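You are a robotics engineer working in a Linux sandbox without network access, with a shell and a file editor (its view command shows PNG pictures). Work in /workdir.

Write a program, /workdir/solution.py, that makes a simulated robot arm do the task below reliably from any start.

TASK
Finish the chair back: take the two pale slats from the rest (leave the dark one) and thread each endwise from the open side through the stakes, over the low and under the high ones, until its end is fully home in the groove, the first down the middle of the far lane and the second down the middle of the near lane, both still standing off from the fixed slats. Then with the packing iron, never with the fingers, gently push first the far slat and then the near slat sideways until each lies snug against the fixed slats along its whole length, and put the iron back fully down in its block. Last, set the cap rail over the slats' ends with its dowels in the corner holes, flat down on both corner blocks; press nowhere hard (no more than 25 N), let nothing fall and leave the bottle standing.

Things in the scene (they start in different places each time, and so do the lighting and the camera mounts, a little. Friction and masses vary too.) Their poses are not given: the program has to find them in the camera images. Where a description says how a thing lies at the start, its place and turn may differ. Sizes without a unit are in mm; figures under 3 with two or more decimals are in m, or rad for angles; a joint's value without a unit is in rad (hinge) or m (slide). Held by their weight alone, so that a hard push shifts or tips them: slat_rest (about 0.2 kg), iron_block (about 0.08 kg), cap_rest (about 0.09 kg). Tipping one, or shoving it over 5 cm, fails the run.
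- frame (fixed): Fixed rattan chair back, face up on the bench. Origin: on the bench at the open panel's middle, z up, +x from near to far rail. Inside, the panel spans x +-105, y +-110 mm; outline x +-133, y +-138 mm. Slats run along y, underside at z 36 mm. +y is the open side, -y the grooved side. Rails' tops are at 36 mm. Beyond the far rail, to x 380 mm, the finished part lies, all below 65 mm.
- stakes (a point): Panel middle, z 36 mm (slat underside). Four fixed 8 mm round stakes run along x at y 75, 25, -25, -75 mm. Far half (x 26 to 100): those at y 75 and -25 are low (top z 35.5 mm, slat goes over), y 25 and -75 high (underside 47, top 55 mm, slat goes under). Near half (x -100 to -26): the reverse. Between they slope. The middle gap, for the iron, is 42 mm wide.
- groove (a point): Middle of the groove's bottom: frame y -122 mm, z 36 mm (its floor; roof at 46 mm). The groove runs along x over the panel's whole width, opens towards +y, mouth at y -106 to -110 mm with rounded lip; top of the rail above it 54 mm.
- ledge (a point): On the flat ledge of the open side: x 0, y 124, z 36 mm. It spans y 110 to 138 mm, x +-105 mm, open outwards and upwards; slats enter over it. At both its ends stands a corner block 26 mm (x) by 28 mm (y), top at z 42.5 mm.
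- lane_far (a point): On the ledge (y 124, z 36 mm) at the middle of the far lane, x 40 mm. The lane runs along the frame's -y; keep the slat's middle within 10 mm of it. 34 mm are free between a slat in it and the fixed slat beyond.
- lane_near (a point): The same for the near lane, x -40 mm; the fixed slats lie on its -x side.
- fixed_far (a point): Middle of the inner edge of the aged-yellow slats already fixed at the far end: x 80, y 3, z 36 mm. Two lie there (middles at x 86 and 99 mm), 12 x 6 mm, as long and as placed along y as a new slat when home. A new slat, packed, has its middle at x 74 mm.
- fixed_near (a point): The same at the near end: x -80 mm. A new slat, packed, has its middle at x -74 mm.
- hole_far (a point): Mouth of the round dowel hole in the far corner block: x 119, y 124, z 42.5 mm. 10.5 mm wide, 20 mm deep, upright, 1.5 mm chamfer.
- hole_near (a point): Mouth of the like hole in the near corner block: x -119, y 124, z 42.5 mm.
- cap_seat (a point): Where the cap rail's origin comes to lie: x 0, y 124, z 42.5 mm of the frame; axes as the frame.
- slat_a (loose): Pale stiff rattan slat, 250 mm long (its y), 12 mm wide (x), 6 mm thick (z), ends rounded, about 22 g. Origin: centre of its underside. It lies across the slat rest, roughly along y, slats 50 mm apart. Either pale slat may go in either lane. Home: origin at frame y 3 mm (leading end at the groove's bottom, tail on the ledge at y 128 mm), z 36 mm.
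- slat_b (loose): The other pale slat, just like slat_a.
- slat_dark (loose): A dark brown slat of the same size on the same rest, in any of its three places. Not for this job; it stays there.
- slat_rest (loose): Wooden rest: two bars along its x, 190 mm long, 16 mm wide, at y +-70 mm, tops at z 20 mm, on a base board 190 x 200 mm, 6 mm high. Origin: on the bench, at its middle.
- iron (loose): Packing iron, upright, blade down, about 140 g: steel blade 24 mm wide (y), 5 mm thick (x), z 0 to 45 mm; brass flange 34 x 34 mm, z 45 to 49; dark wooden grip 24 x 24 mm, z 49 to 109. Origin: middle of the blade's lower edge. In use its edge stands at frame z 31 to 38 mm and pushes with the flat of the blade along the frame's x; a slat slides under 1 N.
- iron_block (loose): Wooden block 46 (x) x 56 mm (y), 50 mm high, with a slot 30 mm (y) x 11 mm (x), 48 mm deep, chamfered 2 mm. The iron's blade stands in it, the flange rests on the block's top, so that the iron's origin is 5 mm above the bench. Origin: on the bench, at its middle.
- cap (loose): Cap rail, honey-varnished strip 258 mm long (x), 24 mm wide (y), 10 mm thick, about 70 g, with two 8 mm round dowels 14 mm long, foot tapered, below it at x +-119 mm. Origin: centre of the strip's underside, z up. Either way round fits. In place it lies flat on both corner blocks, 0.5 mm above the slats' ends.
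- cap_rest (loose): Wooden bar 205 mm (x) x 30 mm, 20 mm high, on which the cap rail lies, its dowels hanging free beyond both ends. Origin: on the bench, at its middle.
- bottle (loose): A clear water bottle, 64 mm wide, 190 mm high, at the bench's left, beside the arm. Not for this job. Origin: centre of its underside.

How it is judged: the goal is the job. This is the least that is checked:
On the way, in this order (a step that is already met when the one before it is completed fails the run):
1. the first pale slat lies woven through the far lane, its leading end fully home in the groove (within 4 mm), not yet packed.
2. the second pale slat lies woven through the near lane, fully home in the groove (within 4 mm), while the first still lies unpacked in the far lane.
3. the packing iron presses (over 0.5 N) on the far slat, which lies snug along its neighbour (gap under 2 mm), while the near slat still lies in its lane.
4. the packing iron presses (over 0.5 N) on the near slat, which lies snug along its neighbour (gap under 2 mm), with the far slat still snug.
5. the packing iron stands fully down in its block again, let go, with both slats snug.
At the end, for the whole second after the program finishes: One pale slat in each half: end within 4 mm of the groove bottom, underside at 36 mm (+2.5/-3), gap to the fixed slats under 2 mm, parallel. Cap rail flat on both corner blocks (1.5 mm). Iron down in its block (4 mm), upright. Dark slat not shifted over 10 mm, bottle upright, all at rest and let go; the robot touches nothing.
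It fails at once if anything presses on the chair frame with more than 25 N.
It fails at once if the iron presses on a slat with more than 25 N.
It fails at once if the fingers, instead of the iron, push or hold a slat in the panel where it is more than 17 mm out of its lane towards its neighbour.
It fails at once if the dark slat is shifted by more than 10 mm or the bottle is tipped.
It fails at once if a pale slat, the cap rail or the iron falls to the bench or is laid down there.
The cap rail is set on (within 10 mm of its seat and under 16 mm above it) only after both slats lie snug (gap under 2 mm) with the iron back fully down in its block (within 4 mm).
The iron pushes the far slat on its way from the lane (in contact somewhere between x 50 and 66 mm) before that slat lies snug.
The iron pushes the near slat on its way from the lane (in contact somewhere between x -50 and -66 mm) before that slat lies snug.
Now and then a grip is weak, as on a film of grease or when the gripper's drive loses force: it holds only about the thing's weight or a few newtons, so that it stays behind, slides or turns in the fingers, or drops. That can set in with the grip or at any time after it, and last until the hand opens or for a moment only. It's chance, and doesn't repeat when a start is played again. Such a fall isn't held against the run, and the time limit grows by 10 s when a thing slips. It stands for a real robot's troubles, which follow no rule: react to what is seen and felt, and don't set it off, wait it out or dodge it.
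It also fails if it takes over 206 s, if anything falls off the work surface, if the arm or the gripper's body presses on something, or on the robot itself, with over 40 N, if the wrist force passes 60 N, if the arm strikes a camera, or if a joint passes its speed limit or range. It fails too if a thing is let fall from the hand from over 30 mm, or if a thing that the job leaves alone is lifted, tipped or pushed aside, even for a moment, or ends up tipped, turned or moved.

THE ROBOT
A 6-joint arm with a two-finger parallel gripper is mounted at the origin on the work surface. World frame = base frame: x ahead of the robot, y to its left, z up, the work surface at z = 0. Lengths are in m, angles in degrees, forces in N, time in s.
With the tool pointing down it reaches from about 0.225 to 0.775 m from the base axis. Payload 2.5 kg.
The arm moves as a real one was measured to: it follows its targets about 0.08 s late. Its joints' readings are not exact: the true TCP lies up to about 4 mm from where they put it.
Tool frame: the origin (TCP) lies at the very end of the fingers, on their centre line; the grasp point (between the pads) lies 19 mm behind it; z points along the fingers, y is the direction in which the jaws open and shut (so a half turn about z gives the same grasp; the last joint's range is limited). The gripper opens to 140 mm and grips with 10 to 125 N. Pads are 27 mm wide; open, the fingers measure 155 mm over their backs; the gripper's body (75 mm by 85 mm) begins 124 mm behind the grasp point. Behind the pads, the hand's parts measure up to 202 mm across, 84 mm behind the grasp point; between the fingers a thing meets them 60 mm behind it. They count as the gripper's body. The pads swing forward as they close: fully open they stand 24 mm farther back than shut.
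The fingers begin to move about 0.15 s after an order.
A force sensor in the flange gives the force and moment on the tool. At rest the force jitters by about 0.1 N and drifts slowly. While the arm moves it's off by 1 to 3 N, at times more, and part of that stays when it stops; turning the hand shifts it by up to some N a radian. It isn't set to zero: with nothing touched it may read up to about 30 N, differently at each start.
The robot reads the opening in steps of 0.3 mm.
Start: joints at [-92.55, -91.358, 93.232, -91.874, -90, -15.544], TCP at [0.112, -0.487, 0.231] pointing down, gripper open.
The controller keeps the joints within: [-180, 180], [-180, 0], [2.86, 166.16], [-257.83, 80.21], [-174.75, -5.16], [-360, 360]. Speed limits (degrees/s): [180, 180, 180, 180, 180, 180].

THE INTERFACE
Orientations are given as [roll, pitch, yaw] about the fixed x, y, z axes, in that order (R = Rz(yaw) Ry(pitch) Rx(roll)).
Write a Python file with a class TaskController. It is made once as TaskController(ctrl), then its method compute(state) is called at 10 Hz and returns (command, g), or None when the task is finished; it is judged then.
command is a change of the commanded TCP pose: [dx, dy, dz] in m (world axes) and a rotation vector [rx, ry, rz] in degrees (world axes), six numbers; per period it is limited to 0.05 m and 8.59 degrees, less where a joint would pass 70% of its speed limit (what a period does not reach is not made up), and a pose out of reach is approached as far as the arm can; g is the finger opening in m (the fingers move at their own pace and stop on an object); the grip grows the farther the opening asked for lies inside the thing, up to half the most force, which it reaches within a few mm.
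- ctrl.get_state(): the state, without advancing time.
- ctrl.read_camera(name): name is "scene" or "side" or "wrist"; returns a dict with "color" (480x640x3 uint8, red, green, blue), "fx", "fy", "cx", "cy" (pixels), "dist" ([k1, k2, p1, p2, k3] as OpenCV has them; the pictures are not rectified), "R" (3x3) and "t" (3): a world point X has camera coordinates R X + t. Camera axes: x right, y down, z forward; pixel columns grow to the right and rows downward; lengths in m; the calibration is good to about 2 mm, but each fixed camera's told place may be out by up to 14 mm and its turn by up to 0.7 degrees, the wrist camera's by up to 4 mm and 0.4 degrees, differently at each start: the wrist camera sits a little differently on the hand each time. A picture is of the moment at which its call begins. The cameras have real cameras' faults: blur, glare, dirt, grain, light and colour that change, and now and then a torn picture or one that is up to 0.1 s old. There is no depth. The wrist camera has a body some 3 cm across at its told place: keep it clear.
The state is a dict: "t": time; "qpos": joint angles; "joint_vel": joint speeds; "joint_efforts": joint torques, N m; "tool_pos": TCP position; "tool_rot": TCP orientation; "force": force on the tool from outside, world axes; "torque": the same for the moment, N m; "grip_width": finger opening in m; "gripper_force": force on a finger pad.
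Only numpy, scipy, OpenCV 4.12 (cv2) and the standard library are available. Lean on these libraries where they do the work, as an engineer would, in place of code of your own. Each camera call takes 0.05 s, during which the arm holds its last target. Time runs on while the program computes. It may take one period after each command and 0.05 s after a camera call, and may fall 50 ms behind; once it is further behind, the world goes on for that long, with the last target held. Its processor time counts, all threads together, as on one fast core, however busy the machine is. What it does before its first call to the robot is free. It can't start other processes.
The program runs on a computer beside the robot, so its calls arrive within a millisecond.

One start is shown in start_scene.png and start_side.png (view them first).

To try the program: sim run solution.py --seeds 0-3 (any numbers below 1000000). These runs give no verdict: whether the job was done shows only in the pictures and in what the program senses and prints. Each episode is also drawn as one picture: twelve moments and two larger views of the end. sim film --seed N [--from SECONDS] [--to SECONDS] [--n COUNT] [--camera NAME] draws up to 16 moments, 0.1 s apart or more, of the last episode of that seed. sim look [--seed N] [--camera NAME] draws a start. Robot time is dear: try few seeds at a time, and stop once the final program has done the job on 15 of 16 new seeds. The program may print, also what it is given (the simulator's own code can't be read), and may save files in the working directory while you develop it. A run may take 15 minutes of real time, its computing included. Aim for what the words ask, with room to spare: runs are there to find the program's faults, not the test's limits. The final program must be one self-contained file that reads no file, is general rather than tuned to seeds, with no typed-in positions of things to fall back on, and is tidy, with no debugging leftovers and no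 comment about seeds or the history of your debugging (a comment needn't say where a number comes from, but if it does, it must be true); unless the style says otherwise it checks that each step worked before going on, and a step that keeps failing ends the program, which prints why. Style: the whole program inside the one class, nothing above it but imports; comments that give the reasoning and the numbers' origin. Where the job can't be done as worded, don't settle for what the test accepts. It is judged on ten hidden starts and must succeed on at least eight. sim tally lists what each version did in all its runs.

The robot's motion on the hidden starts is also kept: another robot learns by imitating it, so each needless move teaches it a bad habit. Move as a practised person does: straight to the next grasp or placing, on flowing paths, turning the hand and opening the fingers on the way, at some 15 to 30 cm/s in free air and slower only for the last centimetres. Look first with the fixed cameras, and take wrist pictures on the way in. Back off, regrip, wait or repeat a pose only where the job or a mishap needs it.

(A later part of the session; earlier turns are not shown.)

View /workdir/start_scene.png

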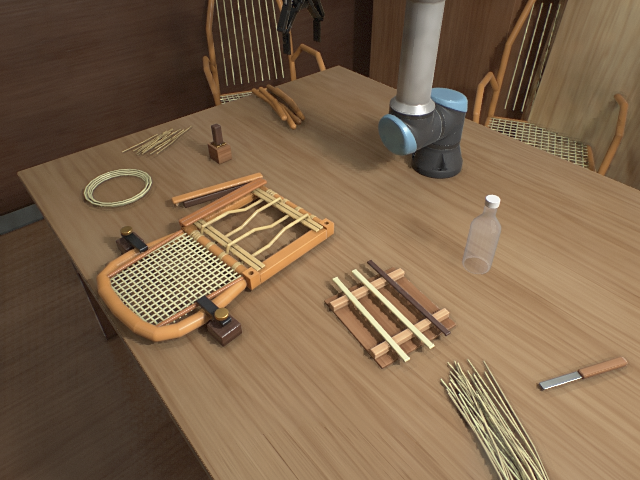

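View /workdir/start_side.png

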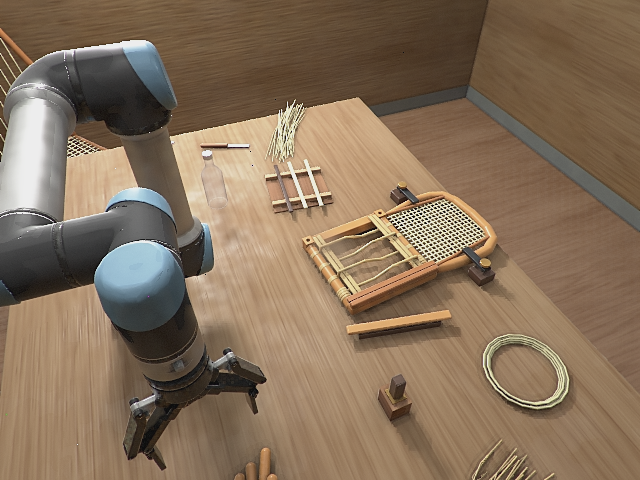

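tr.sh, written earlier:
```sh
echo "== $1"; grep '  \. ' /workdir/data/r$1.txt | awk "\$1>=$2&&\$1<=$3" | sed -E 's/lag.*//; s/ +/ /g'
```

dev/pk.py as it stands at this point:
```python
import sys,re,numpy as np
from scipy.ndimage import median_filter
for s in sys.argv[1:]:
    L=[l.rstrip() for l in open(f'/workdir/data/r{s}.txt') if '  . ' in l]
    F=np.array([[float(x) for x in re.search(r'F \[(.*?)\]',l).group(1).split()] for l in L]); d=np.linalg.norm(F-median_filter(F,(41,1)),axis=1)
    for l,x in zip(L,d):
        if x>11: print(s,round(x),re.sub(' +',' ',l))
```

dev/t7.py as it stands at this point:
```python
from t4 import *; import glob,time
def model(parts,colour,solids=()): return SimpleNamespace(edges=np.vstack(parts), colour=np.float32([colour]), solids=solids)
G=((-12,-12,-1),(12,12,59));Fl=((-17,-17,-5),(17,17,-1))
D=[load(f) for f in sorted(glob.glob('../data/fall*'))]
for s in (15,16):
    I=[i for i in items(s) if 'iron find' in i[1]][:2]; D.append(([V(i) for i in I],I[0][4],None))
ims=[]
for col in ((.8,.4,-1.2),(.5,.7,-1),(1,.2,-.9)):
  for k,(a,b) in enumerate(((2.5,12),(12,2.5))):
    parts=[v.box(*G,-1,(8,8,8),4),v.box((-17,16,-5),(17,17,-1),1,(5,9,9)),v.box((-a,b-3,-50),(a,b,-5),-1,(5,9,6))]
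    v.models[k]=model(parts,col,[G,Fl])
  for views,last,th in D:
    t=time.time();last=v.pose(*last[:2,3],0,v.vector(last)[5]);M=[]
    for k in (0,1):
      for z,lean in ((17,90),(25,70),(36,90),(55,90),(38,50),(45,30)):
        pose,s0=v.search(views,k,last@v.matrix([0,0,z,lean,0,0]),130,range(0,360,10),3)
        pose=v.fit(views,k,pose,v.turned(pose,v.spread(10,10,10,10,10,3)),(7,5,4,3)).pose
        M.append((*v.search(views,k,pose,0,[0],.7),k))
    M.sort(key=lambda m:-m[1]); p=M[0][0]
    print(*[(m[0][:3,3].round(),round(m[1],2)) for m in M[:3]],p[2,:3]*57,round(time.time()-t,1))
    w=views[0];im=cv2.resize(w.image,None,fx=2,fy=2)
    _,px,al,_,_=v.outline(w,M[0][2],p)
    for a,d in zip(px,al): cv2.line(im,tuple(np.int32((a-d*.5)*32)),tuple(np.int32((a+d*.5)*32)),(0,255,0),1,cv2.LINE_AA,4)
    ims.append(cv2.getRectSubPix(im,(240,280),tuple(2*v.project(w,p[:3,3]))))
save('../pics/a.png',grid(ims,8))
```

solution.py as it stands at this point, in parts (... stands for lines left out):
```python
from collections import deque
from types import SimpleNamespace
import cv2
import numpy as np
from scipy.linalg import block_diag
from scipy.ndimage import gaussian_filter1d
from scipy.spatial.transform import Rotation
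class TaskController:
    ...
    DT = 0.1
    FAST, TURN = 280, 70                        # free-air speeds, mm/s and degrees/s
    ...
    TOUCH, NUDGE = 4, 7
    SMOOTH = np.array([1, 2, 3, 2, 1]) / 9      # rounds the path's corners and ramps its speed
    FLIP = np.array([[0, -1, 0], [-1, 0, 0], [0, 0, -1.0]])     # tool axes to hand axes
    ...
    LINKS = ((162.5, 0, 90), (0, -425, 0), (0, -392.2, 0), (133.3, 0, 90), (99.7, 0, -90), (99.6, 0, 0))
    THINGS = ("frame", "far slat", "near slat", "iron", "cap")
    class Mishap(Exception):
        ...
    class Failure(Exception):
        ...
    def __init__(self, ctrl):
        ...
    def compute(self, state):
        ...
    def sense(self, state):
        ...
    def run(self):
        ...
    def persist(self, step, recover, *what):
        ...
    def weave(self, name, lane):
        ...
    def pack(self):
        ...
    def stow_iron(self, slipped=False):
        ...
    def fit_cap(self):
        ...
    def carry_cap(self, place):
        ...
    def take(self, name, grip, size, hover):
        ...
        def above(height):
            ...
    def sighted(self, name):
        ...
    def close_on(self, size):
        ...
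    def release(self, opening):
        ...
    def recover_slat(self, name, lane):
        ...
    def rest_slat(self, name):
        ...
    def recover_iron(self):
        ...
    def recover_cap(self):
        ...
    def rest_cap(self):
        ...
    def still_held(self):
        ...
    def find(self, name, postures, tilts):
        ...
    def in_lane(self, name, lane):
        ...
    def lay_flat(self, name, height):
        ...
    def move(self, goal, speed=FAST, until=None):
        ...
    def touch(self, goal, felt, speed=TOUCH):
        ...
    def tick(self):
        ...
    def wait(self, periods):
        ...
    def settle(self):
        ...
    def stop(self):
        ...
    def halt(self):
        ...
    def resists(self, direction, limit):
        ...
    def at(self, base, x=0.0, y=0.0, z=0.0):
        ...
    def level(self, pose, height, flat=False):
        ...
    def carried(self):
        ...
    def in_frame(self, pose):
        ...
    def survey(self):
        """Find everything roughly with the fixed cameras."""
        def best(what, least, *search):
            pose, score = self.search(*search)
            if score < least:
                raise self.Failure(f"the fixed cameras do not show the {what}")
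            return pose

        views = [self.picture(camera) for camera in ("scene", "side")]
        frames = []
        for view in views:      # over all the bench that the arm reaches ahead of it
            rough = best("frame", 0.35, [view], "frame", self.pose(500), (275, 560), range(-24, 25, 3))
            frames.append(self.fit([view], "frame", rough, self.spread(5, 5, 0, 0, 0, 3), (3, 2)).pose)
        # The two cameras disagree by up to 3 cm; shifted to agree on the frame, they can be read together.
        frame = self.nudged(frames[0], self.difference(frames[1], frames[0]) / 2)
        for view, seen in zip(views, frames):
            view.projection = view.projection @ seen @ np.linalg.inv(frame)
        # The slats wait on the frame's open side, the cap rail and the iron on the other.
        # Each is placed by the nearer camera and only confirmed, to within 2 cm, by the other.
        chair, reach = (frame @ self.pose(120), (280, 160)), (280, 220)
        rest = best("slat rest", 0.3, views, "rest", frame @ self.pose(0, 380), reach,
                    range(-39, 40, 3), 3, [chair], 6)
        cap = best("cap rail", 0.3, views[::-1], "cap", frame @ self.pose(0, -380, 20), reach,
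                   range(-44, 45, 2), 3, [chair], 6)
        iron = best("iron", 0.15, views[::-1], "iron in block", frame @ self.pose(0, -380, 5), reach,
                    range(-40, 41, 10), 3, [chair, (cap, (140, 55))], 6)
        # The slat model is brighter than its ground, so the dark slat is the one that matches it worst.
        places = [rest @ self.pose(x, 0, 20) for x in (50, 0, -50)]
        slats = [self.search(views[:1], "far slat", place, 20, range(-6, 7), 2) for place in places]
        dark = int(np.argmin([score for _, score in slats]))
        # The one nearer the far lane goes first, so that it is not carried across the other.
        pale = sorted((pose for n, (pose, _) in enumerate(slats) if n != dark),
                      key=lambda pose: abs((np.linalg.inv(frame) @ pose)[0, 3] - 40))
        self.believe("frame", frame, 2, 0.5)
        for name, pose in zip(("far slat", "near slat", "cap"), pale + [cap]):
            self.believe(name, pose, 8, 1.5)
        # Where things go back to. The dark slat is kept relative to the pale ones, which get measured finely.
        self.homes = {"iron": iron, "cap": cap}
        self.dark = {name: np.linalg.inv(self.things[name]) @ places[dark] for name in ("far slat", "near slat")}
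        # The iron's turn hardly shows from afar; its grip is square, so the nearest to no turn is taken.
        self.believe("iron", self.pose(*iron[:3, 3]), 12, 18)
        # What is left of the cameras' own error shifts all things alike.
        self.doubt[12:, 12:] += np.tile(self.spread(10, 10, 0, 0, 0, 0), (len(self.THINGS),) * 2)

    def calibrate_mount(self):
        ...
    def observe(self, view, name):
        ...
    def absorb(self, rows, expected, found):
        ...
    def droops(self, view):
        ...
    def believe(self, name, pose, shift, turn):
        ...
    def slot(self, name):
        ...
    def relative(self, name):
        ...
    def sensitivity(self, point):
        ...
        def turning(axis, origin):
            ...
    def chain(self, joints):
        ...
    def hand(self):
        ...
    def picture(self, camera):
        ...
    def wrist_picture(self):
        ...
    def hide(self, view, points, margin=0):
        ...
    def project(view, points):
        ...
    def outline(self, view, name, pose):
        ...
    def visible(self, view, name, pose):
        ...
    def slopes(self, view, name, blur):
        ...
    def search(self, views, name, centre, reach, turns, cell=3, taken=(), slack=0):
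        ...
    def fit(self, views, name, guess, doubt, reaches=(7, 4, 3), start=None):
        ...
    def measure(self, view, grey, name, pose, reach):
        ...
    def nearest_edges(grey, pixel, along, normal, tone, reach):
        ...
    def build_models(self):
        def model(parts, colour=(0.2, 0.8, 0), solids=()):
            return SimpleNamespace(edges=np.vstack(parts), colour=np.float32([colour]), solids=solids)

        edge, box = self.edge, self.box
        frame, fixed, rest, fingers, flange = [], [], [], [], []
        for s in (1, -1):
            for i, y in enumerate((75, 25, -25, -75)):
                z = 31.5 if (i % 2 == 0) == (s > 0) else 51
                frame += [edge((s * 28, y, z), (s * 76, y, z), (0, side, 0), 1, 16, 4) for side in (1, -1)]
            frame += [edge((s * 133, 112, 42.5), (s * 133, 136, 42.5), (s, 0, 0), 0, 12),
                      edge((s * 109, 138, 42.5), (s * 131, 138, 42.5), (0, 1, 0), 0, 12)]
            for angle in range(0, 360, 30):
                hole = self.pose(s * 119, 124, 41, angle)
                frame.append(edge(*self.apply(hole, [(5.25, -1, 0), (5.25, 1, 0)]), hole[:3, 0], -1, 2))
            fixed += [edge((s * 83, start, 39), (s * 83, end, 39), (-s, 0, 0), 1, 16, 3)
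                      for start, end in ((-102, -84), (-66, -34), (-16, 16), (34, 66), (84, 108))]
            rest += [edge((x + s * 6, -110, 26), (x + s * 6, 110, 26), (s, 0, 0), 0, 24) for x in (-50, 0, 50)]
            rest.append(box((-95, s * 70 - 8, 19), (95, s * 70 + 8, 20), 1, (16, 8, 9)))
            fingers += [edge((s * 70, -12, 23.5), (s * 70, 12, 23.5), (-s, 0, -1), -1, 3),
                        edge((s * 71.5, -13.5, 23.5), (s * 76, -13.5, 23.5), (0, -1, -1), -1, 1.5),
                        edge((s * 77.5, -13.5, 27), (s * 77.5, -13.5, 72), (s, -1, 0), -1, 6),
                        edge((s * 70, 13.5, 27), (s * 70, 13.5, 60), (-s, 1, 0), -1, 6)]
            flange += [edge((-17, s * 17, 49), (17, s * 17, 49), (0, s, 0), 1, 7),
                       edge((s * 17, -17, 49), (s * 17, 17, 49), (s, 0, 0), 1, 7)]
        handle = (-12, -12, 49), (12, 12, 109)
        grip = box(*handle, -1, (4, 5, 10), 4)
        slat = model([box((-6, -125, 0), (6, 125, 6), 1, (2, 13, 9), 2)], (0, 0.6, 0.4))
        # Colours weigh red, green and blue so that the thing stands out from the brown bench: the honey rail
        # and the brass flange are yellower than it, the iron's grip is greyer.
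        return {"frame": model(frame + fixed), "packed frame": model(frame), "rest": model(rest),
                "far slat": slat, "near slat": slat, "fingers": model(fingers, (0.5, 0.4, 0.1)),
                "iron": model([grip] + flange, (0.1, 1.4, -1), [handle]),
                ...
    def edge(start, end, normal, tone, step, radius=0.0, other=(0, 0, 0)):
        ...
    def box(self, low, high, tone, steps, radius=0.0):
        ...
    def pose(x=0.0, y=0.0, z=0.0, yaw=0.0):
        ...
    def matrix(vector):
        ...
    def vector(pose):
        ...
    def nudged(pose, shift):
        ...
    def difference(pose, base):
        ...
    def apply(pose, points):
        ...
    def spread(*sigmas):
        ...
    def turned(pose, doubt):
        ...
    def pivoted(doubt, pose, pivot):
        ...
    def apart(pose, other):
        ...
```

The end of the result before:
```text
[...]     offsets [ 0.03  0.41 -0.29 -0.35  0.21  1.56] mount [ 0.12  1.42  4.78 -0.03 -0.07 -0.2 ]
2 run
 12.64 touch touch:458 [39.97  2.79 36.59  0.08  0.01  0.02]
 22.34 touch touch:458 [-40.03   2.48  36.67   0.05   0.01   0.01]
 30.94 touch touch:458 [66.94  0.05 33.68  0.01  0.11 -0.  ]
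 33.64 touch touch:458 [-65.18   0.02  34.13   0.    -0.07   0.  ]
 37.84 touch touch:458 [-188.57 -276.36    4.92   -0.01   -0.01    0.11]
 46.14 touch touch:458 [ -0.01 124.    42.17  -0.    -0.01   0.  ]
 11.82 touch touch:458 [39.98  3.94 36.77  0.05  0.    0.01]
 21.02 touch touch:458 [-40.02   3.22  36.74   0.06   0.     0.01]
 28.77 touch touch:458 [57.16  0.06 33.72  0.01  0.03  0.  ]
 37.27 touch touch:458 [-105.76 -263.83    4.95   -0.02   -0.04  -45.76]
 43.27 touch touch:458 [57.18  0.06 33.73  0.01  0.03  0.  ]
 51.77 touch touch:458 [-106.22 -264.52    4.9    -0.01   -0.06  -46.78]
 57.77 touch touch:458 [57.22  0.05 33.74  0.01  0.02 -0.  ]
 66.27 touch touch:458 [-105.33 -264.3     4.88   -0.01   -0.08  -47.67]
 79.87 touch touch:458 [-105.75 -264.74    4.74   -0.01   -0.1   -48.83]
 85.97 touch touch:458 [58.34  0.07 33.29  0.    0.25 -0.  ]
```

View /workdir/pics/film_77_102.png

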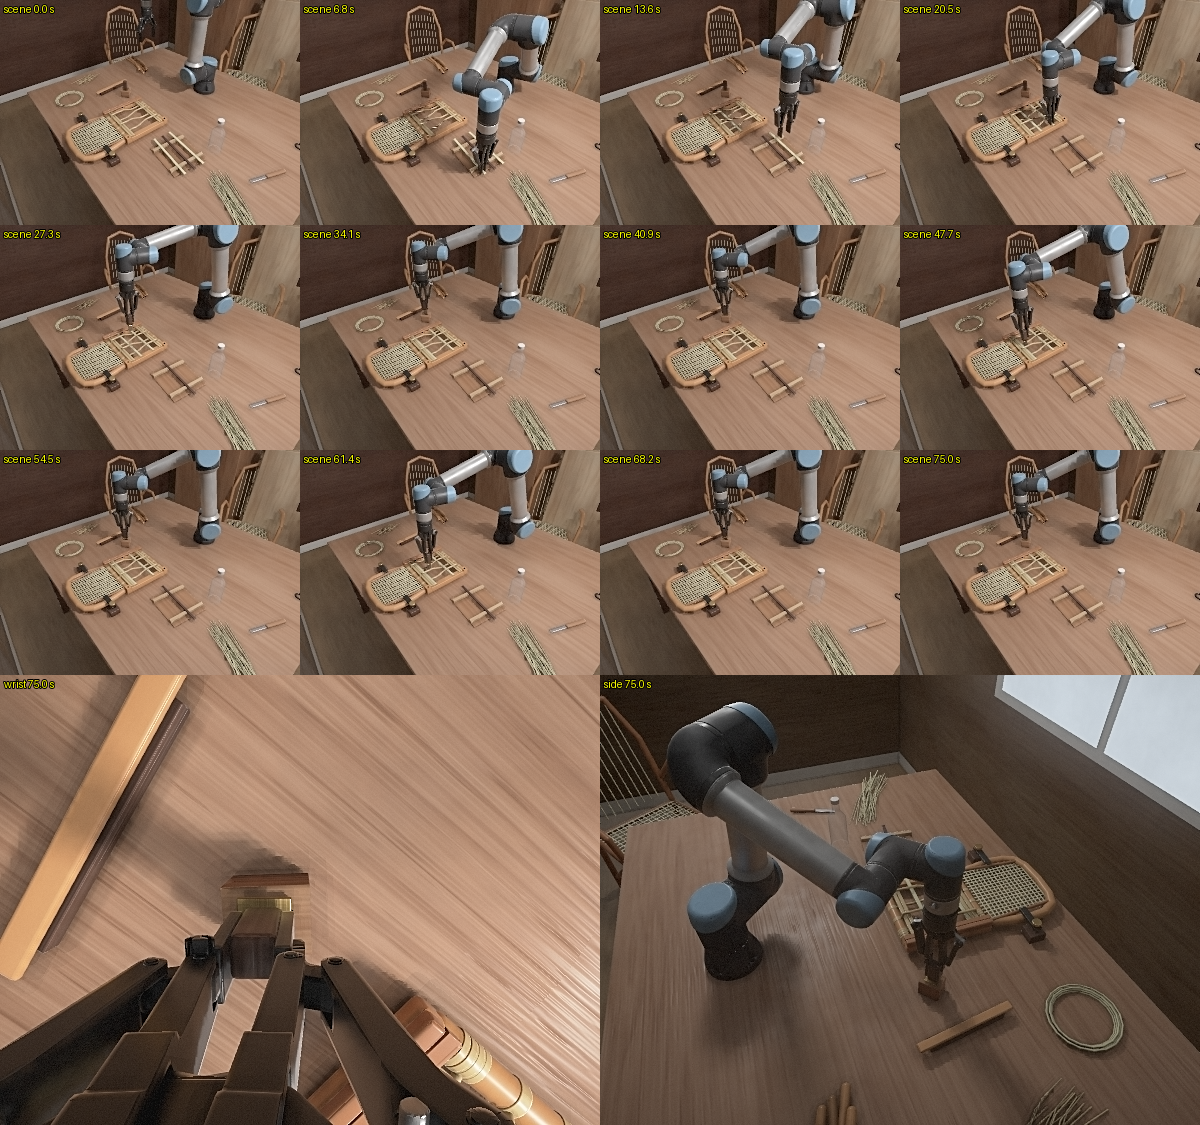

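```bash
cd /workdir/dev; for f in ../data/r*.txt; do echo $f $(grep "search iron" $f | head -1 | cut -c28-) "|" $(grep "obs iron ok" $f | head -8| tail -1 | sed 's/.*pose//') "|" $(grep "obs frame ok" $f | tail -1| sed 's/.*pose//'); done; grep "obs iron" ../data/r102.txt | head -10; cat show.py; python3 show.py 102 21 26
```

```text
../data/r1.txt | [ 443.98 -516.67 1.21 -10.97] | [ 556.09 -102.89 1.78 5.5 ]
../data/r10.txt 0.40 [ 487.67 -493.73 5. 0. -0. -14.68] | [ 491.51 -506.06 -0.76 -7.6 ] | [ 573.21 -135.17 1.57 -4.45]
../data/r101.txt 0.60 [ 368.92 -398.27 5. -0. 0. 1.75] | [ 366.68 -388.32 0.97 1.45] | [ 548.5 -109.72 2.47 1.14]
../data/r102.txt 0.55 [ 464.83 -297.77 5. 0. -0. 37.82] | [ 468.39 -291.24 1.47 -49.05] | [586.65 -33.18 -0.35 -2.58]
../data/r11.txt 0.56 [ 450.94 -446.35 5. -0. 0. 24.6 ] | [ 446.47 -442.09 1.12 17.75] | [572.89 -68.22 0.98 -5.79]
../data/r12.txt 0.57 [ 515.05 -407.31 5. -0. -0. -24.08] | [ 516.92 -413.9 3.62 -29.6 ] | [551.43 -1.91 3.22 -4.21]
../data/r13.txt 0.54 [ 444.11 -333.84 5. -0. 0. 26.61] | | [564.94 -99.86 3.13 -3.34]
../data/r14.txt 0.44 [ 499.27 -389.75 5. 0. -0. 4.98] | | [574.6 -75.72 2.6 4.37]
../data/r15.txt 0.47 [ 569.23 -423.15 5. 0. -0. 33.93] | [ 565.61 -326.03 3.67 33.83] | [ 559.7 -107.23 1.21 -5.87]
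../data/r16.txt 0.40 [ 531.73 -292.92 5. 0. -0. -21.78] | [ 525.81 -300.77 3.79 -19.85] | [558.04 -39.22 -0.1 -1.3 ]
../data/r17.txt 0.58 [ 475.44 -414.75 5. -0. 0. 18.57] | [ 470.78 -413.33 2.54 10.29] | [578.8 -83.77 -1.79 -1.8 ]
../data/r18.txt | |
../data/r19.txt 0.56 [ 451.96 -403.62 5. -0. 0. 14.99] | | [556.19 -51.23 2.52 -4.92]
../data/r2.txt | [ 472.73 -298.62 2.56 13.84] | [540.35 -81.61 0.54 -4.87]
../data/r20.txt 0.55 [ 548.6 -352.63 5. -0. -0. 30.22] | | [ 595.59 -106.98 1.3 0.5 ]
../data/r21.txt 0.47 [ 419.35 -528.08 5. -0. -0. -15.4 ] | | [549.78 -40.67 0.29 -5.46]
../data/r24.txt 0.57 [ 541.54 -456.02 5. -0. -0. -19.58] | [ 538.47 -457.78 3.2 -13.2 ] | [ 596.45 -149.75 2.47 0.18]
../data/r25.txt 0.58 [ 539.31 -462.45 5. 0. -0. -22.15] | [ 545.15 -466.28 2.69 -21.46] | [522.61 13.79 2.75 -1.79]
../data/r26.txt 0.61 [ 427.91 -512.48 5. 0. -0. -17.15] | [ 424.41 -523.14 2.13 -16.04] | [ 589.86 -128.06 1.38 2.59]
../data/r27.txt 0.56 [ 584.69 -331.47 5. 0. -0. 27.55] | [ 585.67 -336.38 -0.64 12.38] | [580.56 -89.21 -0.88 -2.22]
../data/r28.txt 0.58 [ 457.83 -404.61 5. -0. 0. -15.77] | [ 466.29 -416.89 0.42 -14.95] | [576.85 -48.73 1.88 -5.85]
../data/r29.txt 0.59 [ 511.9 -494.96 5. -0. 0. -3.36] | [ 510.78 -491.91 3.09 -3.7 ] | [ 592.35 -145.81 1.09 -3.01]
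../data/r3.txt | | [ 588.33 -110.42 1.27 0.76]
../data/r30.txt 0.52 [ 488.17 -457.27 5. -0. 0. 21.04] | [ 488.55 -456.07 1.21 7.83] | [ 584.16 -135.61 0.09 1.21]
../data/r31.txt 0.50 [ 478.58 -368.48 5. -0. 0. 39.95] | [ 480.86 -356.96 1.06 38.78] | [553.13 -22.6 -0.58 -0.16]
../data/r32.txt 0.57 [ 404.84 -498.64 5. -0. 0. -22.22] | [ 411.2 -494.41 0.96 -16.56] | [ 579.64 -124.39 0.91 -2.33]
../data/r33.txt 0.58 [ 438.19 -407.19 5. -0. 0. 16.54] | [ 449.26 -402.66 -0.11 9.82] | [556.87 -68.15 2.88 -3.29]
../data/r34.txt 0.55 [ 406.23 -445.63 5. -0. 0. -28.11] | [ 406.1 -442.97 -2.19 -26.09] | [ 569.08 -110.63 0.9 1.6 ]
../data/r35.txt 0.63 [ 364.53 -417.06 5. -0. 0. -4.53] | [ 371.53 -401.8 1.62 -10.24] | [ 580.73 -130.82 3.04 5.28]
../data/r36.txt 0.62 [ 468.68 -413.48 5. 0. -0. 8.45] | [ 474.97 -422.97 3.97 -1.99] | [547.77 -75.4 2.47 -1.45]
../data/r37.txt 0.60 [ 404.89 -317.01 5. -0. 0. 32.61] | [ 406.37 -317.13 3.82 24.6 ] | [ 593.49 -130.21 2.44 2.58]
../data/r4.txt | [ 577.96 -406.85 3.04 20.9 ] | [546.99 -69.19 3.18 -5.33]
../data/r40.txt 0.52 [ 546.23 -379.67 5. 0. -0. 4.18] | [ 538.18 -392.52 1.03 13.73] |
../data/r41.txt 0.65 [ 432.43 -487.65 5. -0. 0. 14.29] | [ 439.21 -475.22 -1.19 9.78] |
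../data/r42.txt 0.58 [ 419.53 -520.29 5. -0. 0. -7.42] | [ 419.65 -513.51 4.53 -4.26] |
../data/r43.txt 0.48 [ 569.21 -438.87 5. -0. -0. -5.97] | [ 577.54 -432.26 3.73 6.23] |
../data/r44.txt 0.64 [ 511.83 -355.49 5. 0. -0. -4.06] | [ 510.55 -352.14 4.85 -0.22] |
../data/r45.txt 0.57 [ 532.85 -448.21 5. -0. 0. -15.24] | [ 539.77 -454.68 3.83 -9.06] |
../data/r5.txt | [ 456.67 -420.29 0.86 -9.14] | [ 535.12 -139.4 1.33 -2.84]
../data/r6.txt | [ 454.87 -416.8 4.18 7.12] | [563.77 -75.76 0.08 -1.41]
../data/r7.txt | [ 412.01 -489.11 3.27 -9.83] | [ 542.22 -146.35 2.37 -3.48]
../data/r8.txt | [ 484.19 -512.04 0.66 -15.84] | [595.26 -48.35 3.38 3.19]
../data/r9.txt 0.42 [ 477.67 -460.33 5. 0. -0. 23.5 ] | [ 485.36 -469.33 2.83 31.41] | [569.83 -76.77 0.99 3.61]
 22.82 obs iron ok  sup 0.76 n 26 shift [ -3.27  -5.68  -0.47   1.07   0.75 -47.45] pose [ 466.69 -295.63    4.53  -47.45]
 23.17 obs iron ok  sup 0.79 n 31 shift [-1.88  1.54 -1.78 -0.12  0.77  0.1 ] pose [ 466.16 -293.73    3.22  -47.36]
 23.52 obs iron ok  sup 0.75 n 30 shift [-1.24 -0.73 -1.77  1.32 -0.2  -1.9 ] pose [ 466.8  -291.73    3.22  -49.03]
 23.87 obs iron ok  sup 0.70 n 26 shift [-0.17  0.29 -2.4   0.4   0.11 -0.68] pose [ 467.25 -291.84    2.59  -48.  ]
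 24.22 obs iron ok  sup 0.70 n 26 shift [ 0.64  0.95 -2.83  1.05  0.22 -0.61] pose [ 468.22 -291.1     2.15  -48.04]
 24.57 obs iron ok  sup 0.76 n 28 shift [-0.66  1.55 -4.62  1.22  0.75 -0.49] pose [ 467.75 -290.7     0.35  -48.35]
 25.42 obs iron BAD sup 0.43 n 12 shift [ 0.17  0.91 -3.33  0.74 -0.46 -0.2 ] pose [ 468.83 -291.22    1.64  -48.52]
 38.27 obs iron ok  sup 0.70 n 26 shift [ 0.14  0.74 -3.29  0.82 -0.01 -0.62] pose [ 468.9  -291.51    1.67  -48.94]
 38.62 obs iron ok  sup 0.68 n 25 shift [-0.52  1.26 -3.49  1.04  0.43 -0.11] pose [ 468.39 -291.24    1.47  -49.05]
 38.97 obs iron ok  sup 0.62 n 23 shift [-0.94  1.44 -6.07  1.19  0.55 -0.31] pose [ 467.99 -291.08   -1.12  -49.35]
import sys; sys.path.insert(0,'/workdir/dev')
from u import *
def items(s):
    f=open(f'/workdir/data/r{s}.pkl','rb')
    while 1:
        try: yield pickle.load(f)
        except EOFError: return
if __name__=='__main__':
    a=sys.argv; I=[i for i in items(a[1]) if float(a[2])<=i[0]<=float(a[3]) and (len(a)<5 or a[4] in i[1])]
    I=[I[k] for k in np.unique(np.linspace(0,len(I)-1,12).round().astype(int))]
    save('/workdir/pics/a.png',grid([cv2.resize(cv2.imdecode(i[2],1),(480,360),interpolation=cv2.INTER_AREA) for i in I],4))
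```

```bash
cd /workdir/dev; cat t5.py; cat u.py; ls ../data | grep -v '^r' | head -50; ls; bash tr.sh 101 10.8 12.8
```

```text
from show import *
exec(open('../solution.py').read()); np.set_printoptions(precision=1,suppress=True,linewidth=220)
class C:
    def __init__(s,d,k): s.d=d;s.k=k
    def read_camera(s,n): return s.d[n][s.k]
class T(TaskController):
    def search(s,*a): r=super().search(*a); s.sc.append(round(r[1],2)); return r
import glob
for s in range(int(sys.argv[1]),int(sys.argv[2])):
  o=[]
  for k in (0,1):
    d=load(f'../data/start_{s}.pkl'); v=T(C(d,k)); v.sc=[]; v.sense(d['st'])
    try: v.survey(); v.calibrate_mount()
    except v.Failure as e: print(s,e,v.sc); continue
    o.append(np.array([v.in_frame(v.homes[n])[[0,1,5]] for n in ('far slat','near slat','cap','iron')]).round())
  print(s,*o[0].astype(int),v.sc,np.abs(o[0]-o[-1])[:,:2].max())
import numpy as np,cv2,pickle
def load(p): return pickle.load(open(p,'rb'))
def K(c): return np.array([[c['fx'],0,c['cx']],[0,c['fy'],c['cy']],[0,0,1]])
def proj(c,P):
    P=np.asarray(P,float);X=P@np.array(c['R']).T+c['t'];x=X[...,:2]/X[...,2:];r=(x*x).sum(-1,keepdims=True)
    x=x*(1+c['dist'][0]*r+c['dist'][1]*r*r);return x*[c['fx'],c['fy']]+[c['cx'],c['cy']]
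def back(c,uv,z):
    x=cv2.undistortPoints(np.array(uv,float).reshape(-1,1,2),K(c),np.array(c['dist']))[:,0]
    d=np.c_[x,np.ones(len(x))]@np.array(c['R']);o=-np.array(c['R']).T@c['t']
    return o+d*((z-o[2])/d[:,2])[:,None]
def ortho(c,z,x0=.1,x1=1.,y0=-.6,y1=.7,r=.002):
    X,Y=np.meshgrid(np.arange(x0,x1,r),np.arange(y1,y0,-r))
    uv=proj(c,np.dstack([X,Y,X*0+z])).astype('f4')
    return cv2.remap(c['color'],uv[...,0],uv[...,1],cv2.INTER_CUBIC)
def save(p,im): cv2.imwrite(p,im[...,::-1] if im.ndim==3 else im)
def grid(ims,n):
    ims=list(ims)
    while len(ims)%n: ims.append(ims[0]*0)
    return np.vstack([np.hstack(ims[i:i+n]) for i in range(0,len(ims),n)])
fall13231.pkl
fall694120.pkl
fall844319.pkl
fall855585.pkl
fall873952.pkl
fall94509.pkl
old
start_0.pkl
start_1.pkl
start_10.pkl
start_11.pkl
start_12.pkl
start_13.pkl
start_14.pkl
start_15.pkl
start_16.pkl
start_17.pkl
start_18.pkl
start_19.pkl
start_2.pkl
start_20.pkl
start_21.pkl
start_22.pkl
start_23.pkl
start_3.pkl
start_4.pkl
start_5.pkl
start_6.pkl
start_7.pkl
start_8.pkl
start_9.pkl
survey0.pkl
ed.py
f1.py
f2.py
f3.py
fin.py
fnd.py
go.sh
head.py
logged.py
pics
pk.py
probe0.py
probe1.py
show.py
summ.sh
t1.py
t2.py
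t3.py
t4.py
t5.py
t6.py
t7.py
tail.py
tr.sh
u.py
vis.py
wrap.py
== 101
 10.89 . weave:126 [ 40.2 127.2 38.8 -0. 0. 0. ] F [ 18.2 -30.4 -8.7] w 9.9 g 27.2
 11.04 . weave:126 [ 40.1 122.7 38.9 -0. 0. 0. ] F [ 18.1 -30. -8.6] w 9.9 g 27.2
 11.14 . weave:126 [ 40.1 120.4 38.9 -0. 0. 0. ] F [ 18.3 -30.4 -8.5] w 9.9 g 27.2
 11.24 . weave:130 [ 40.1 118.4 38.9 -0. 0. 0. ] F [ 17.7 -30.3 -8.6] w 9.9 g 27.2
 11.34 . weave:130 [ 40.1 116.6 39. -0. 0. 0. ] F [ 17.9 -30.4 -8.1] w 9.9 g 27.2
 11.44 . weave:130 [ 40. 114.7 38.9 -0. 0. 0. ] F [ 17.9 -29.9 -7.9] w 9.9 g 27.2
 11.54 . weave:130 [ 40. 113. 38.9 -0. 0. 0. ] F [ 18.2 -30.3 -8.2] w 9.9 g 27.2
 11.64 . weave:130 [ 40. 111.6 38.7 -0. 0. 0. ] F [ 17.9 -30.1 -8.1] w 9.9 g 27.2
 11.74 . touch:458 [ 40. 110.2 38.5 -0. 0. -0. ] F [ 17.8 -30.5 -8. ] w 9.9 g 27.2
 11.84 . touch:458 [ 40. 108.9 38.2 -0. 0. -0. ] F [ 17.7 -30.1 -8.1] w 9.9 g 27.2
 11.94 . touch:458 [ 40. 107.7 38. -0. 0. -0. ] F [ 17.9 -30.1 -8.1] w 9.9 g 27.2
 12.04 . touch:458 [ 40. 106.7 37.9 -0. 0. -0. ] F [ 18.3 -30.1 -8.3] w 9.9 g 27.2
 12.14 . touch:458 [ 40. 105.8 37.8 -0. 0. -0. ] F [ 17.9 -30. -8.4] w 9.9 g 27.2
 12.24 . touch:458 [ 40. 105. 37.7 -0. 0. -0. ] F [ 18.2 -30.4 -8.5] w 9.9 g 27.2
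 12.34 . touch:458 [ 40. 104.3 37.7 -0. 0. -0. ] F [ 18.7 -30.1 -8.4] w 9.9 g 27.2
 12.44 . touch:458 [ 40. 103.6 37.7 -0. 0. -0. ] F [ 18.4 -30. -8.3] w 9.9 g 27.2
 12.54 . touch:458 [ 40. 103.1 37.7 0. 0. 0. ] F [ 18.1 -27.8 -8.5] w 9.9 g 27.2
 12.64 . touch:458 [ 39.9 102.9 37.6 0.1 0. 0. ] F [ 18.2 -24.1 -8.3] w 9.9 g 27.2
 12.74 . touch:458 [ 39.9 103.1 37.5 0.1 0. 0. ] F [ 18.2 -25.4 -8.1] w 9.9 g 27.2
```

```bash
cd /workdir/dev; cat > t8.py <<'P'
from show import *
exec(open('../solution.py').read()); np.set_printoptions(precision=2,suppress=True,linewidth=220)
class C:
    def __init__(s,d,k): s.d=d;s.k=k
    def read_camera(s,n): return s.d[n][s.k]
class T(TaskController):
    def search(s,*a):
        r=super().search(*a)
        if a[1]=='iron in block':
            c=s.pose(*r[0][:3,3]); sc=[TaskController.search(s,a[0],a[1],c,24,[t],3,(),6)[1] for t in range(-90,90,5)]
            sc2=[TaskController.search(s,a[0],a[1],c,24,[t],1.5,(),12)[1] for t in range(-90,90,5)]
            o=[]
            for q in (np.array(sc),np.array(sc2)):
                i=q.argmax(); o+=[-90+5*i,round(q[i],2),round(q[i]-max(q[(i+18+d)%36] for d in range(-3,4)),2)]
            print(s.n,round(s.vector(r[0])[5]),*o)
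        return r
for s in range(24):
  for k in (0,1):
    d=load(f'../data/start_{s}.pkl'); v=T(C(d,k)); v.n=s; v.sense(d['st']); v.survey()
P
python3 t8.py
cat > t9.py <<'P'
import sys,re,numpy as np
for s in sys.argv[1:]:
    L=[l for l in open(f'/workdir/data/r{s}.txt') if '  . ' in l]
    A=np.array([[float(x) for g in re.findall(r'\[(.*?)\]',l) for x in g.split()]+[float(l.split()[-1])] for l in L])
    o=[]
    for lane in(40,-40):
        m=(abs(A[:,0]-lane)<2)&(A[:,2]<42)&(A[:,-1]>20)
        z=A[m&(A[:,1]>120)&(A[:,1]<135)][:,6:9].mean(0); d=A[m&(A[:,1]>108)&(A[:,1]<120)][:,6:9]-z
        o.append(d[np.linalg.norm(d,axis=1).argmax()].round(1))
    print(s,*o)
P
python3 t9.py 24 25 26 27 28 29 30 31 32 36 37 101 102; grep inhand ../data/r101.txt
```

```text
0 -16 -15 0.62 0.01 -15 0.63 0.01
0 -16 -15 0.62 0.01 -15 0.64 0.01
1 -15 -15 0.62 0.02 -20 0.63 0.02
1 -14 -15 0.61 0.01 -20 0.62 0.02
2 25 -85 0.54 0.02 -85 0.54 0.0
2 25 -85 0.54 0.01 20 0.55 0.0
3 31 15 0.55 0.0 -85 0.55 0.01
3 21 -90 0.55 0.0 -85 0.55 0.01
4 15 -70 0.62 0.0 20 0.63 0.0
4 15 -70 0.62 0.0 -70 0.64 0.01
5 -12 -15 0.53 0.01 -10 0.54 0.03
5 -2 55 0.54 0.02 -10 0.54 0.02
6 9 10 0.65 0.01 10 0.65 0.01
6 9 10 0.65 0.02 10 0.65 0.01
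7 -13 -15 0.67 0.03 -15 0.68 0.02
7 -13 -15 0.67 0.03 -15 0.68 0.02
8 -27 -10 0.59 0.02 -15 0.6 0.01
8 -27 -20 0.58 0.0 -15 0.6 0.01
9 24 25 0.6 0.01 35 0.62 0.02
9 24 25 0.6 0.01 35 0.62 0.02
10 -5 -5 0.58 0.0 -10 0.59 0.01
10 -5 -5 0.58 0.0 -10 0.6 0.01
11 25 15 0.65 0.03 20 0.66 0.03
11 15 15 0.65 0.03 20 0.67 0.03
12 -24 -25 0.67 0.04 -30 0.68 0.04
12 -24 -25 0.67 0.04 -30 0.68 0.04
13 27 -85 0.57 0.01 20 0.58 0.0
13 27 -85 0.57 0.01 20 0.58 0.01
14 25 80 0.6 0.02 85 0.61 0.01
14 5 10 0.6 0.0 85 0.61 0.0
15 34 25 0.64 0.02 35 0.65 0.02
15 34 25 0.64 0.02 35 0.65 0.02
16 -22 -15 0.53 0.01 -20 0.56 0.01
16 -22 -20 0.54 0.01 -20 0.56 0.02
17 19 20 0.61 0.02 5 0.63 0.02
17 9 10 0.62 0.01 5 0.63 0.02
18 4 0 0.62 0.02 -5 0.63 0.02
18 4 0 0.62 0.02 -5 0.63 0.03
19 25 -85 0.61 0.02 -85 0.63 0.01
19 25 -85 0.61 0.01 -85 0.63 0.01
20 30 40 0.59 0.01 35 0.6 0.03
20 30 40 0.59 0.01 35 0.6 0.03
21 -15 -20 0.55 0.03 -25 0.54 0.03
21 -15 -20 0.57 0.03 -20 0.56 0.03
22 12 10 0.65 0.02 15 0.64 0.0
22 12 10 0.65 0.02 15 0.64 0.0
23 15 10 0.66 0.04 10 0.67 0.03
23 15 10 0.66 0.04 10 0.66 0.03
24 [0.  0.8 0.4] [ 0.3  0.4 -0.2]
25 [0.1 0.1 0.6] [-0.4  0.5 -0.3]
26 [0.  0.3 0.6] [ 0.5  0.3 -0.2]
27 [-0.2 -0.1  0.5] [ 0.1  0.3 -0.4]
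28 [0.  0.5 0.4] [0.  0.  0.6]
29 [-0.2  0.2 -0.6] [-0.6 -0.4 -0.1]
30 [-0.2  0.3  0.7] [ 0.4  0.3 -0.4]
31 [ 0.4  0.4 -0.2] [ 0.  -0.2  0.7]
32 [ 0.3 -0.3 -0. ] [ 0.1  0.5 -0.1]
36 [-0.5  0.3  0. ] [ 0.1  0.6 -1. ]
37 [-0.2  0.4  0.4] [ 0.4 -0.6  0.5]
101 [-0.4  0.5  0.8] [-0.7 -0.4  0.3]
102 [0.3 0.2 0.2] [-0.4  0.2 -0. ]
  7.74 inhand -2.1 0.89
  8.09 inhand -2.9 0.94
  8.44 inhand -2.7 1.00
  8.79 inhand -2.6 1.00
  9.14 inhand -2.1 0.89
  9.49 inhand -2.5 0.94
  9.84 inhand -2.1 0.94
 10.19 inhand -1.9 0.94
 10.54 inhand -1.7 1.00
 10.89 inhand -2.2 1.00
 17.44 inhand -2.3 0.94
 17.79 inhand -2.1 0.89
 18.14 inhand -2.2 1.00
 18.49 inhand -2.2 0.89
 18.84 inhand -1.9 0.89
 19.19 inhand -2.5 0.94
 19.54 inhand -2.2 0.94
 19.89 inhand -2.0 0.94
 20.24 inhand -2.4 1.00
 20.59 inhand -2.2 0.94
```

```bash
cd /workdir/dev; cat > t10.py <<'P'
from show import *
import glob,re
exec(open('../solution.py').read()); np.set_printoptions(precision=2,suppress=True,linewidth=220)
v=TaskController(None)
h=((-12,-12,49),(12,12,109)); fl=((-17,-17,45.5),(17,17,49))
top=[v.edge((-23,s*28,45),(23,s*28,45),(0,s,0),0,6) for s in(1,-1)]+[v.edge((s*23,-28,45),(s*23,28,45),(s,0,0),0,6) for s in(1,-1)]
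bx=lambda t:[v.box((-23,-28,-5),(23,28,45),t,(6,6,12))]
V={'top':(top,(.2,.8,0)),'box0':(bx(0),(.2,.8,0)),'box-':(bx(-1),(.2,.8,0)),'box-b':(bx(-1),(0,.4,.6)),'box-c':(bx(-1),(-.3,.5,.8))}
for n,(p,c) in V.items(): v.models[n]=SimpleNamespace(edges=np.vstack(p),colour=np.float32([c]),solids=[h])
ims=[];R={n:[] for n in V}
for f in sorted(glob.glob('../data/r*.pkl')):
    s=re.search(r'r(\d+)',f).group(1)
    try: I=[i for i in items(s) if i[1]=='iron']
    except Exception: continue
    if not I or len(I[0])<6 or s in('15',): continue
    I=[i for i in I if i[0]<I[0][0]+2][:5]; o={n:[] for n in V}
    for i in I:
        a=i[3]; w=SimpleNamespace(image=cv2.imdecode(a[0],1),free=cv2.imdecode(a[1],0),projection=a[2],eye=a[3],focal=a[4])
        for n in V: o[n].append(v.search([w],n,i[4],1.5,[0],.7)[1]-v.search([w],n,i[4],1.5,[90],.7)[1])
        if i is I[1]:
            c=np.int32(v.project(w,v.apply(i[4],[0,0,45]))); im=cv2.resize(cv2.getRectSubPix(w.image,(160,160),tuple(map(float,c))),(200,200)); cv2.putText(im,s,(5,20),0,.7,(255,255,0),2); ims.append(im)
    print(s,*[np.array(x) for x in o.values()])
save('../pics/a.png',grid(ims,7))
P
python3 t10.py
```

View /workdir/pics/a.png

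```text
1 [0.   0.03 0.06 0.13] [0.03 0.05 0.08 0.06] [ 0.05 -0.01 -0.26  0.09] [ 0.05 -0.01 -0.26  0.12] [ 0.05  0.01 -0.25  0.16]
10 [0.07 0.14 0.17 0.21] [0.14 0.14 0.12 0.07] [-0.28 -0.19 -0.14  0.01] [-0.26 -0.16 -0.07  0.06] [-0.25 -0.12  0.01  0.13]
101 [0.02 0.08 0.13 0.13 0.13] [0.06 0.1  0.06 0.03 0.02] [-0.28  0.13 -0.09  0.07  0.04] [-0.28  0.12 -0.06  0.11  0.07] [-0.26  0.13 -0.03  0.14  0.11]
102 [ 0.02 -0.05 -0.06 -0.09 -0.01] [ 0.03 -0.05  0.02  0.01  0.  ] [0.13 0.23 0.23 0.14 0.12] [0.09 0.21 0.15 0.08 0.07] [0.07 0.21 0.08 0.04 0.02]
11 [-0.01 -0.02  0.12  0.17  0.21] [ 0.06 -0.02  0.06  0.01  0.12] [-0.09 -0.18  0.11  0.15  0.17] [-0.09 -0.15  0.16  0.16  0.15] [-0.09 -0.11  0.2   0.17  0.16]
12 [0.04 0.05 0.16 0.23] [-0.01  0.02  0.14  0.14] [-0.14 -0.01  0.22  0.2 ] [-0.14 -0.    0.22  0.19] [-0.13  0.01  0.24  0.19]
16 [0.02 0.12 0.13 0.15 0.1 ] [0.05 0.1  0.03 0.03 0.04] [-0.43 -0.39 -0.07 -0.04  0.01] [-0.4  -0.35 -0.03  0.01  0.04] [-0.37 -0.33  0.01  0.04  0.05]
17 [-0.01  0.01  0.16  0.23] [0.02 0.   0.08 0.09] [-0.06  0.    0.1   0.23] [-0.05  0.04  0.15  0.26] [-0.04  0.05  0.19  0.29]
2 [0.08 0.1  0.21] [0.12 0.09 0.06] [-0.14 -0.22  0.03] [-0.12 -0.2   0.04] [-0.11 -0.18  0.05]
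24 [0.08 0.16 0.19 0.14] [0.1  0.15 0.07 0.04] [-0.19 -0.18  0.18  0.2 ] [-0.17 -0.15  0.2   0.19] [-0.15 -0.12  0.23  0.19]
25 [-0.04  0.03  0.04  0.08  0.15] [-0.    0.03  0.07  0.06  0.11] [-0.21 -0.26 -0.18  0.01 -0.01] [-0.24 -0.26 -0.15  0.04  0.  ] [-0.24 -0.22 -0.1   0.07  0.04]
26 [0.06 0.06 0.08 0.1  0.13] [0.03 0.06 0.06 0.04 0.08] [-0.09 -0.12 -0.21  0.02  0.05] [-0.09 -0.1  -0.18  0.03  0.06] [-0.09 -0.09 -0.15  0.05  0.08]
27 [0.04 0.16 0.16 0.14] [0.07 0.16 0.11 0.09] [-0.26 -0.32 -0.14  0.05] [-0.28 -0.3  -0.11  0.05] [-0.3  -0.27 -0.08  0.06]
28 [0.03 0.02 0.   0.06 0.08] [0.04 0.02 0.04 0.04 0.02] [-0.15 -0.04  0.16  0.23  0.24] [-0.14 -0.02  0.17  0.23  0.24] [-0.13 -0.    0.19  0.25  0.24]
29 [-0.03  0.04  0.11  0.11  0.08] [0.14 0.04 0.06 0.07 0.04] [-0.15 -0.11  0.08  0.18  0.09] [-0.11 -0.05  0.06  0.19  0.09] [-0.08  0.    0.05  0.19  0.13]
3 [0.01 0.05 0.07] [0.02 0.03 0.03] [-0.04  0.04 -0.18] [-0.02  0.05 -0.18] [-0.    0.05 -0.19]
30 [0.06 0.09 0.14 0.09] [0.05 0.13 0.01 0.06] [-0.22 -0.44 -0.02  0.06] [-0.23 -0.44 -0.03  0.09] [-0.22 -0.42 -0.04  0.13]
31 [ 0.03  0.04 -0.03  0.04  0.09] [0.05 0.03 0.09 0.04 0.07] [-0.13 -0.26 -0.23  0.07  0.11] [-0.12 -0.23 -0.21  0.08  0.1 ] [-0.12 -0.21 -0.19  0.09  0.1 ]
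32 [0.02 0.04 0.1  0.13 0.12] [ 0.07  0.04  0.04 -0.01  0.02] [-0.11 -0.01 -0.06 -0.    0.05] [-0.1  -0.   -0.01  0.06  0.11] [-0.08  0.    0.06  0.11  0.17]
33 [0.02 0.09 0.19 0.22 0.15] [0.01 0.06 0.08 0.05 0.06] [-0.1  -0.18  0.17  0.09  0.06] [-0.11 -0.18  0.19  0.13  0.06] [-0.09 -0.17  0.22  0.17  0.06]
34 [0.08 0.12 0.2  0.24 0.14] [0.05 0.1  0.08 0.1  0.15] [-0.22 -0.31  0.1   0.11  0.2 ] [-0.16 -0.25  0.16  0.16  0.2 ] [-0.11 -0.19  0.19  0.19  0.2 ]
35 [0.01 0.09 0.1  0.14 0.14] [0.1  0.09 0.03 0.02 0.06] [-0.18 -0.23 -0.09 -0.06 -0.15] [-0.2  -0.19  0.01  0.01 -0.1 ] [-0.21 -0.18  0.08  0.06 -0.07]
36 [ 0.06 -0.    0.08  0.08  0.11] [-0.01  0.01  0.05  0.05  0.13] [-0.11 -0.18 -0.09  0.02  0.07] [-0.09 -0.14 -0.05  0.06  0.11] [-0.06 -0.1   0.01  0.1   0.13]
37 [-0.06  0.02  0.1   0.12  0.12] [-0.02  0.02  0.1   0.12  0.04] [-0.11 -0.07  0.02  0.14  0.14] [-0.09 -0.04  0.08  0.2   0.2 ] [-0.08 -0.02  0.12  0.25  0.24]
4 [0.04 0.06 0.07] [0.03 0.11 0.11] [-0.31 -0.32 -0.25] [-0.3  -0.34 -0.22] [-0.28 -0.36 -0.18]
40 [0.14 0.11 0.08 0.15 0.17] [0.14 0.11 0.01 0.01 0.08] [ 0.05 -0.14  0.24  0.1   0.16] [ 0.1  -0.1   0.28  0.15  0.22] [ 0.14 -0.06  0.31  0.2   0.27]
41 [0.11 0.11 0.18 0.23 0.24] [0.12 0.04 0.02 0.12 0.11] [0.11 0.14 0.33 0.32 0.28] [0.15 0.18 0.33 0.36 0.3 ] [0.18 0.21 0.33 0.4  0.34]
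42 [0.1  0.08 0.05 0.22 0.22] [ 0.02 -0.05 -0.07  0.05  0.07] [0.18 0.12 0.17 0.17 0.11] [0.2  0.12 0.2  0.21 0.13] [0.23 0.13 0.24 0.24 0.14]
43 [0.07 0.04 0.07 0.19 0.16] [0.11 0.01 0.05 0.18 0.17] [-0.04 -0.14 -0.33 -0.3  -0.27] [-0.05 -0.1  -0.29 -0.26 -0.24] [-0.04 -0.05 -0.24 -0.23 -0.22]
44 [0.1  0.09 0.13 0.09 0.09] [0.1  0.03 0.01 0.01 0.02] [0.21 0.19 0.15 0.13 0.13] [0.22 0.18 0.19 0.17 0.18] [0.21 0.18 0.22 0.2  0.22]
45 [ 0.1   0.07 -0.01  0.17  0.16] [ 0.04 -0.01 -0.03  0.04  0.04] [0.1  0.06 0.06 0.12 0.13] [0.09 0.08 0.05 0.12 0.13] [0.1  0.1  0.04 0.12 0.12]
5 [0.09 0.17 0.11 0.2 ] [0.14 0.21 0.2  0.17] [-0.26 -0.33 -0.18 -0.15] [-0.27 -0.3  -0.15 -0.15] [-0.28 -0.28 -0.12 -0.14]
6 [0.04 0.01 0.14 0.11] [0.06 0.01 0.03 0.01] [ 0.05 -0.17  0.24  0.15] [ 0.05 -0.17  0.25  0.15] [ 0.05 -0.16  0.27  0.14]
7 [-0.03  0.03  0.14] [-0.01  0.04  0.11] [-0.22 -0.09  0.15] [-0.25 -0.1   0.19] [-0.26 -0.11  0.22]
8 [-0.01 -0.02  0.11  0.15] [0.03 0.   0.02 0.05] [-0.1  -0.15  0.06  0.07] [-0.1  -0.13  0.1   0.09] [-0.09 -0.1   0.14  0.12]
9 [-0.03 -0.01  0.03  0.09  0.16] [-0.03  0.    0.05  0.03  0.09] [-0.02 -0.24 -0.18 -0.16  0.04] [-0.02 -0.21 -0.13 -0.12  0.06] [-0.01 -0.17 -0.09 -0.09  0.07]
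```

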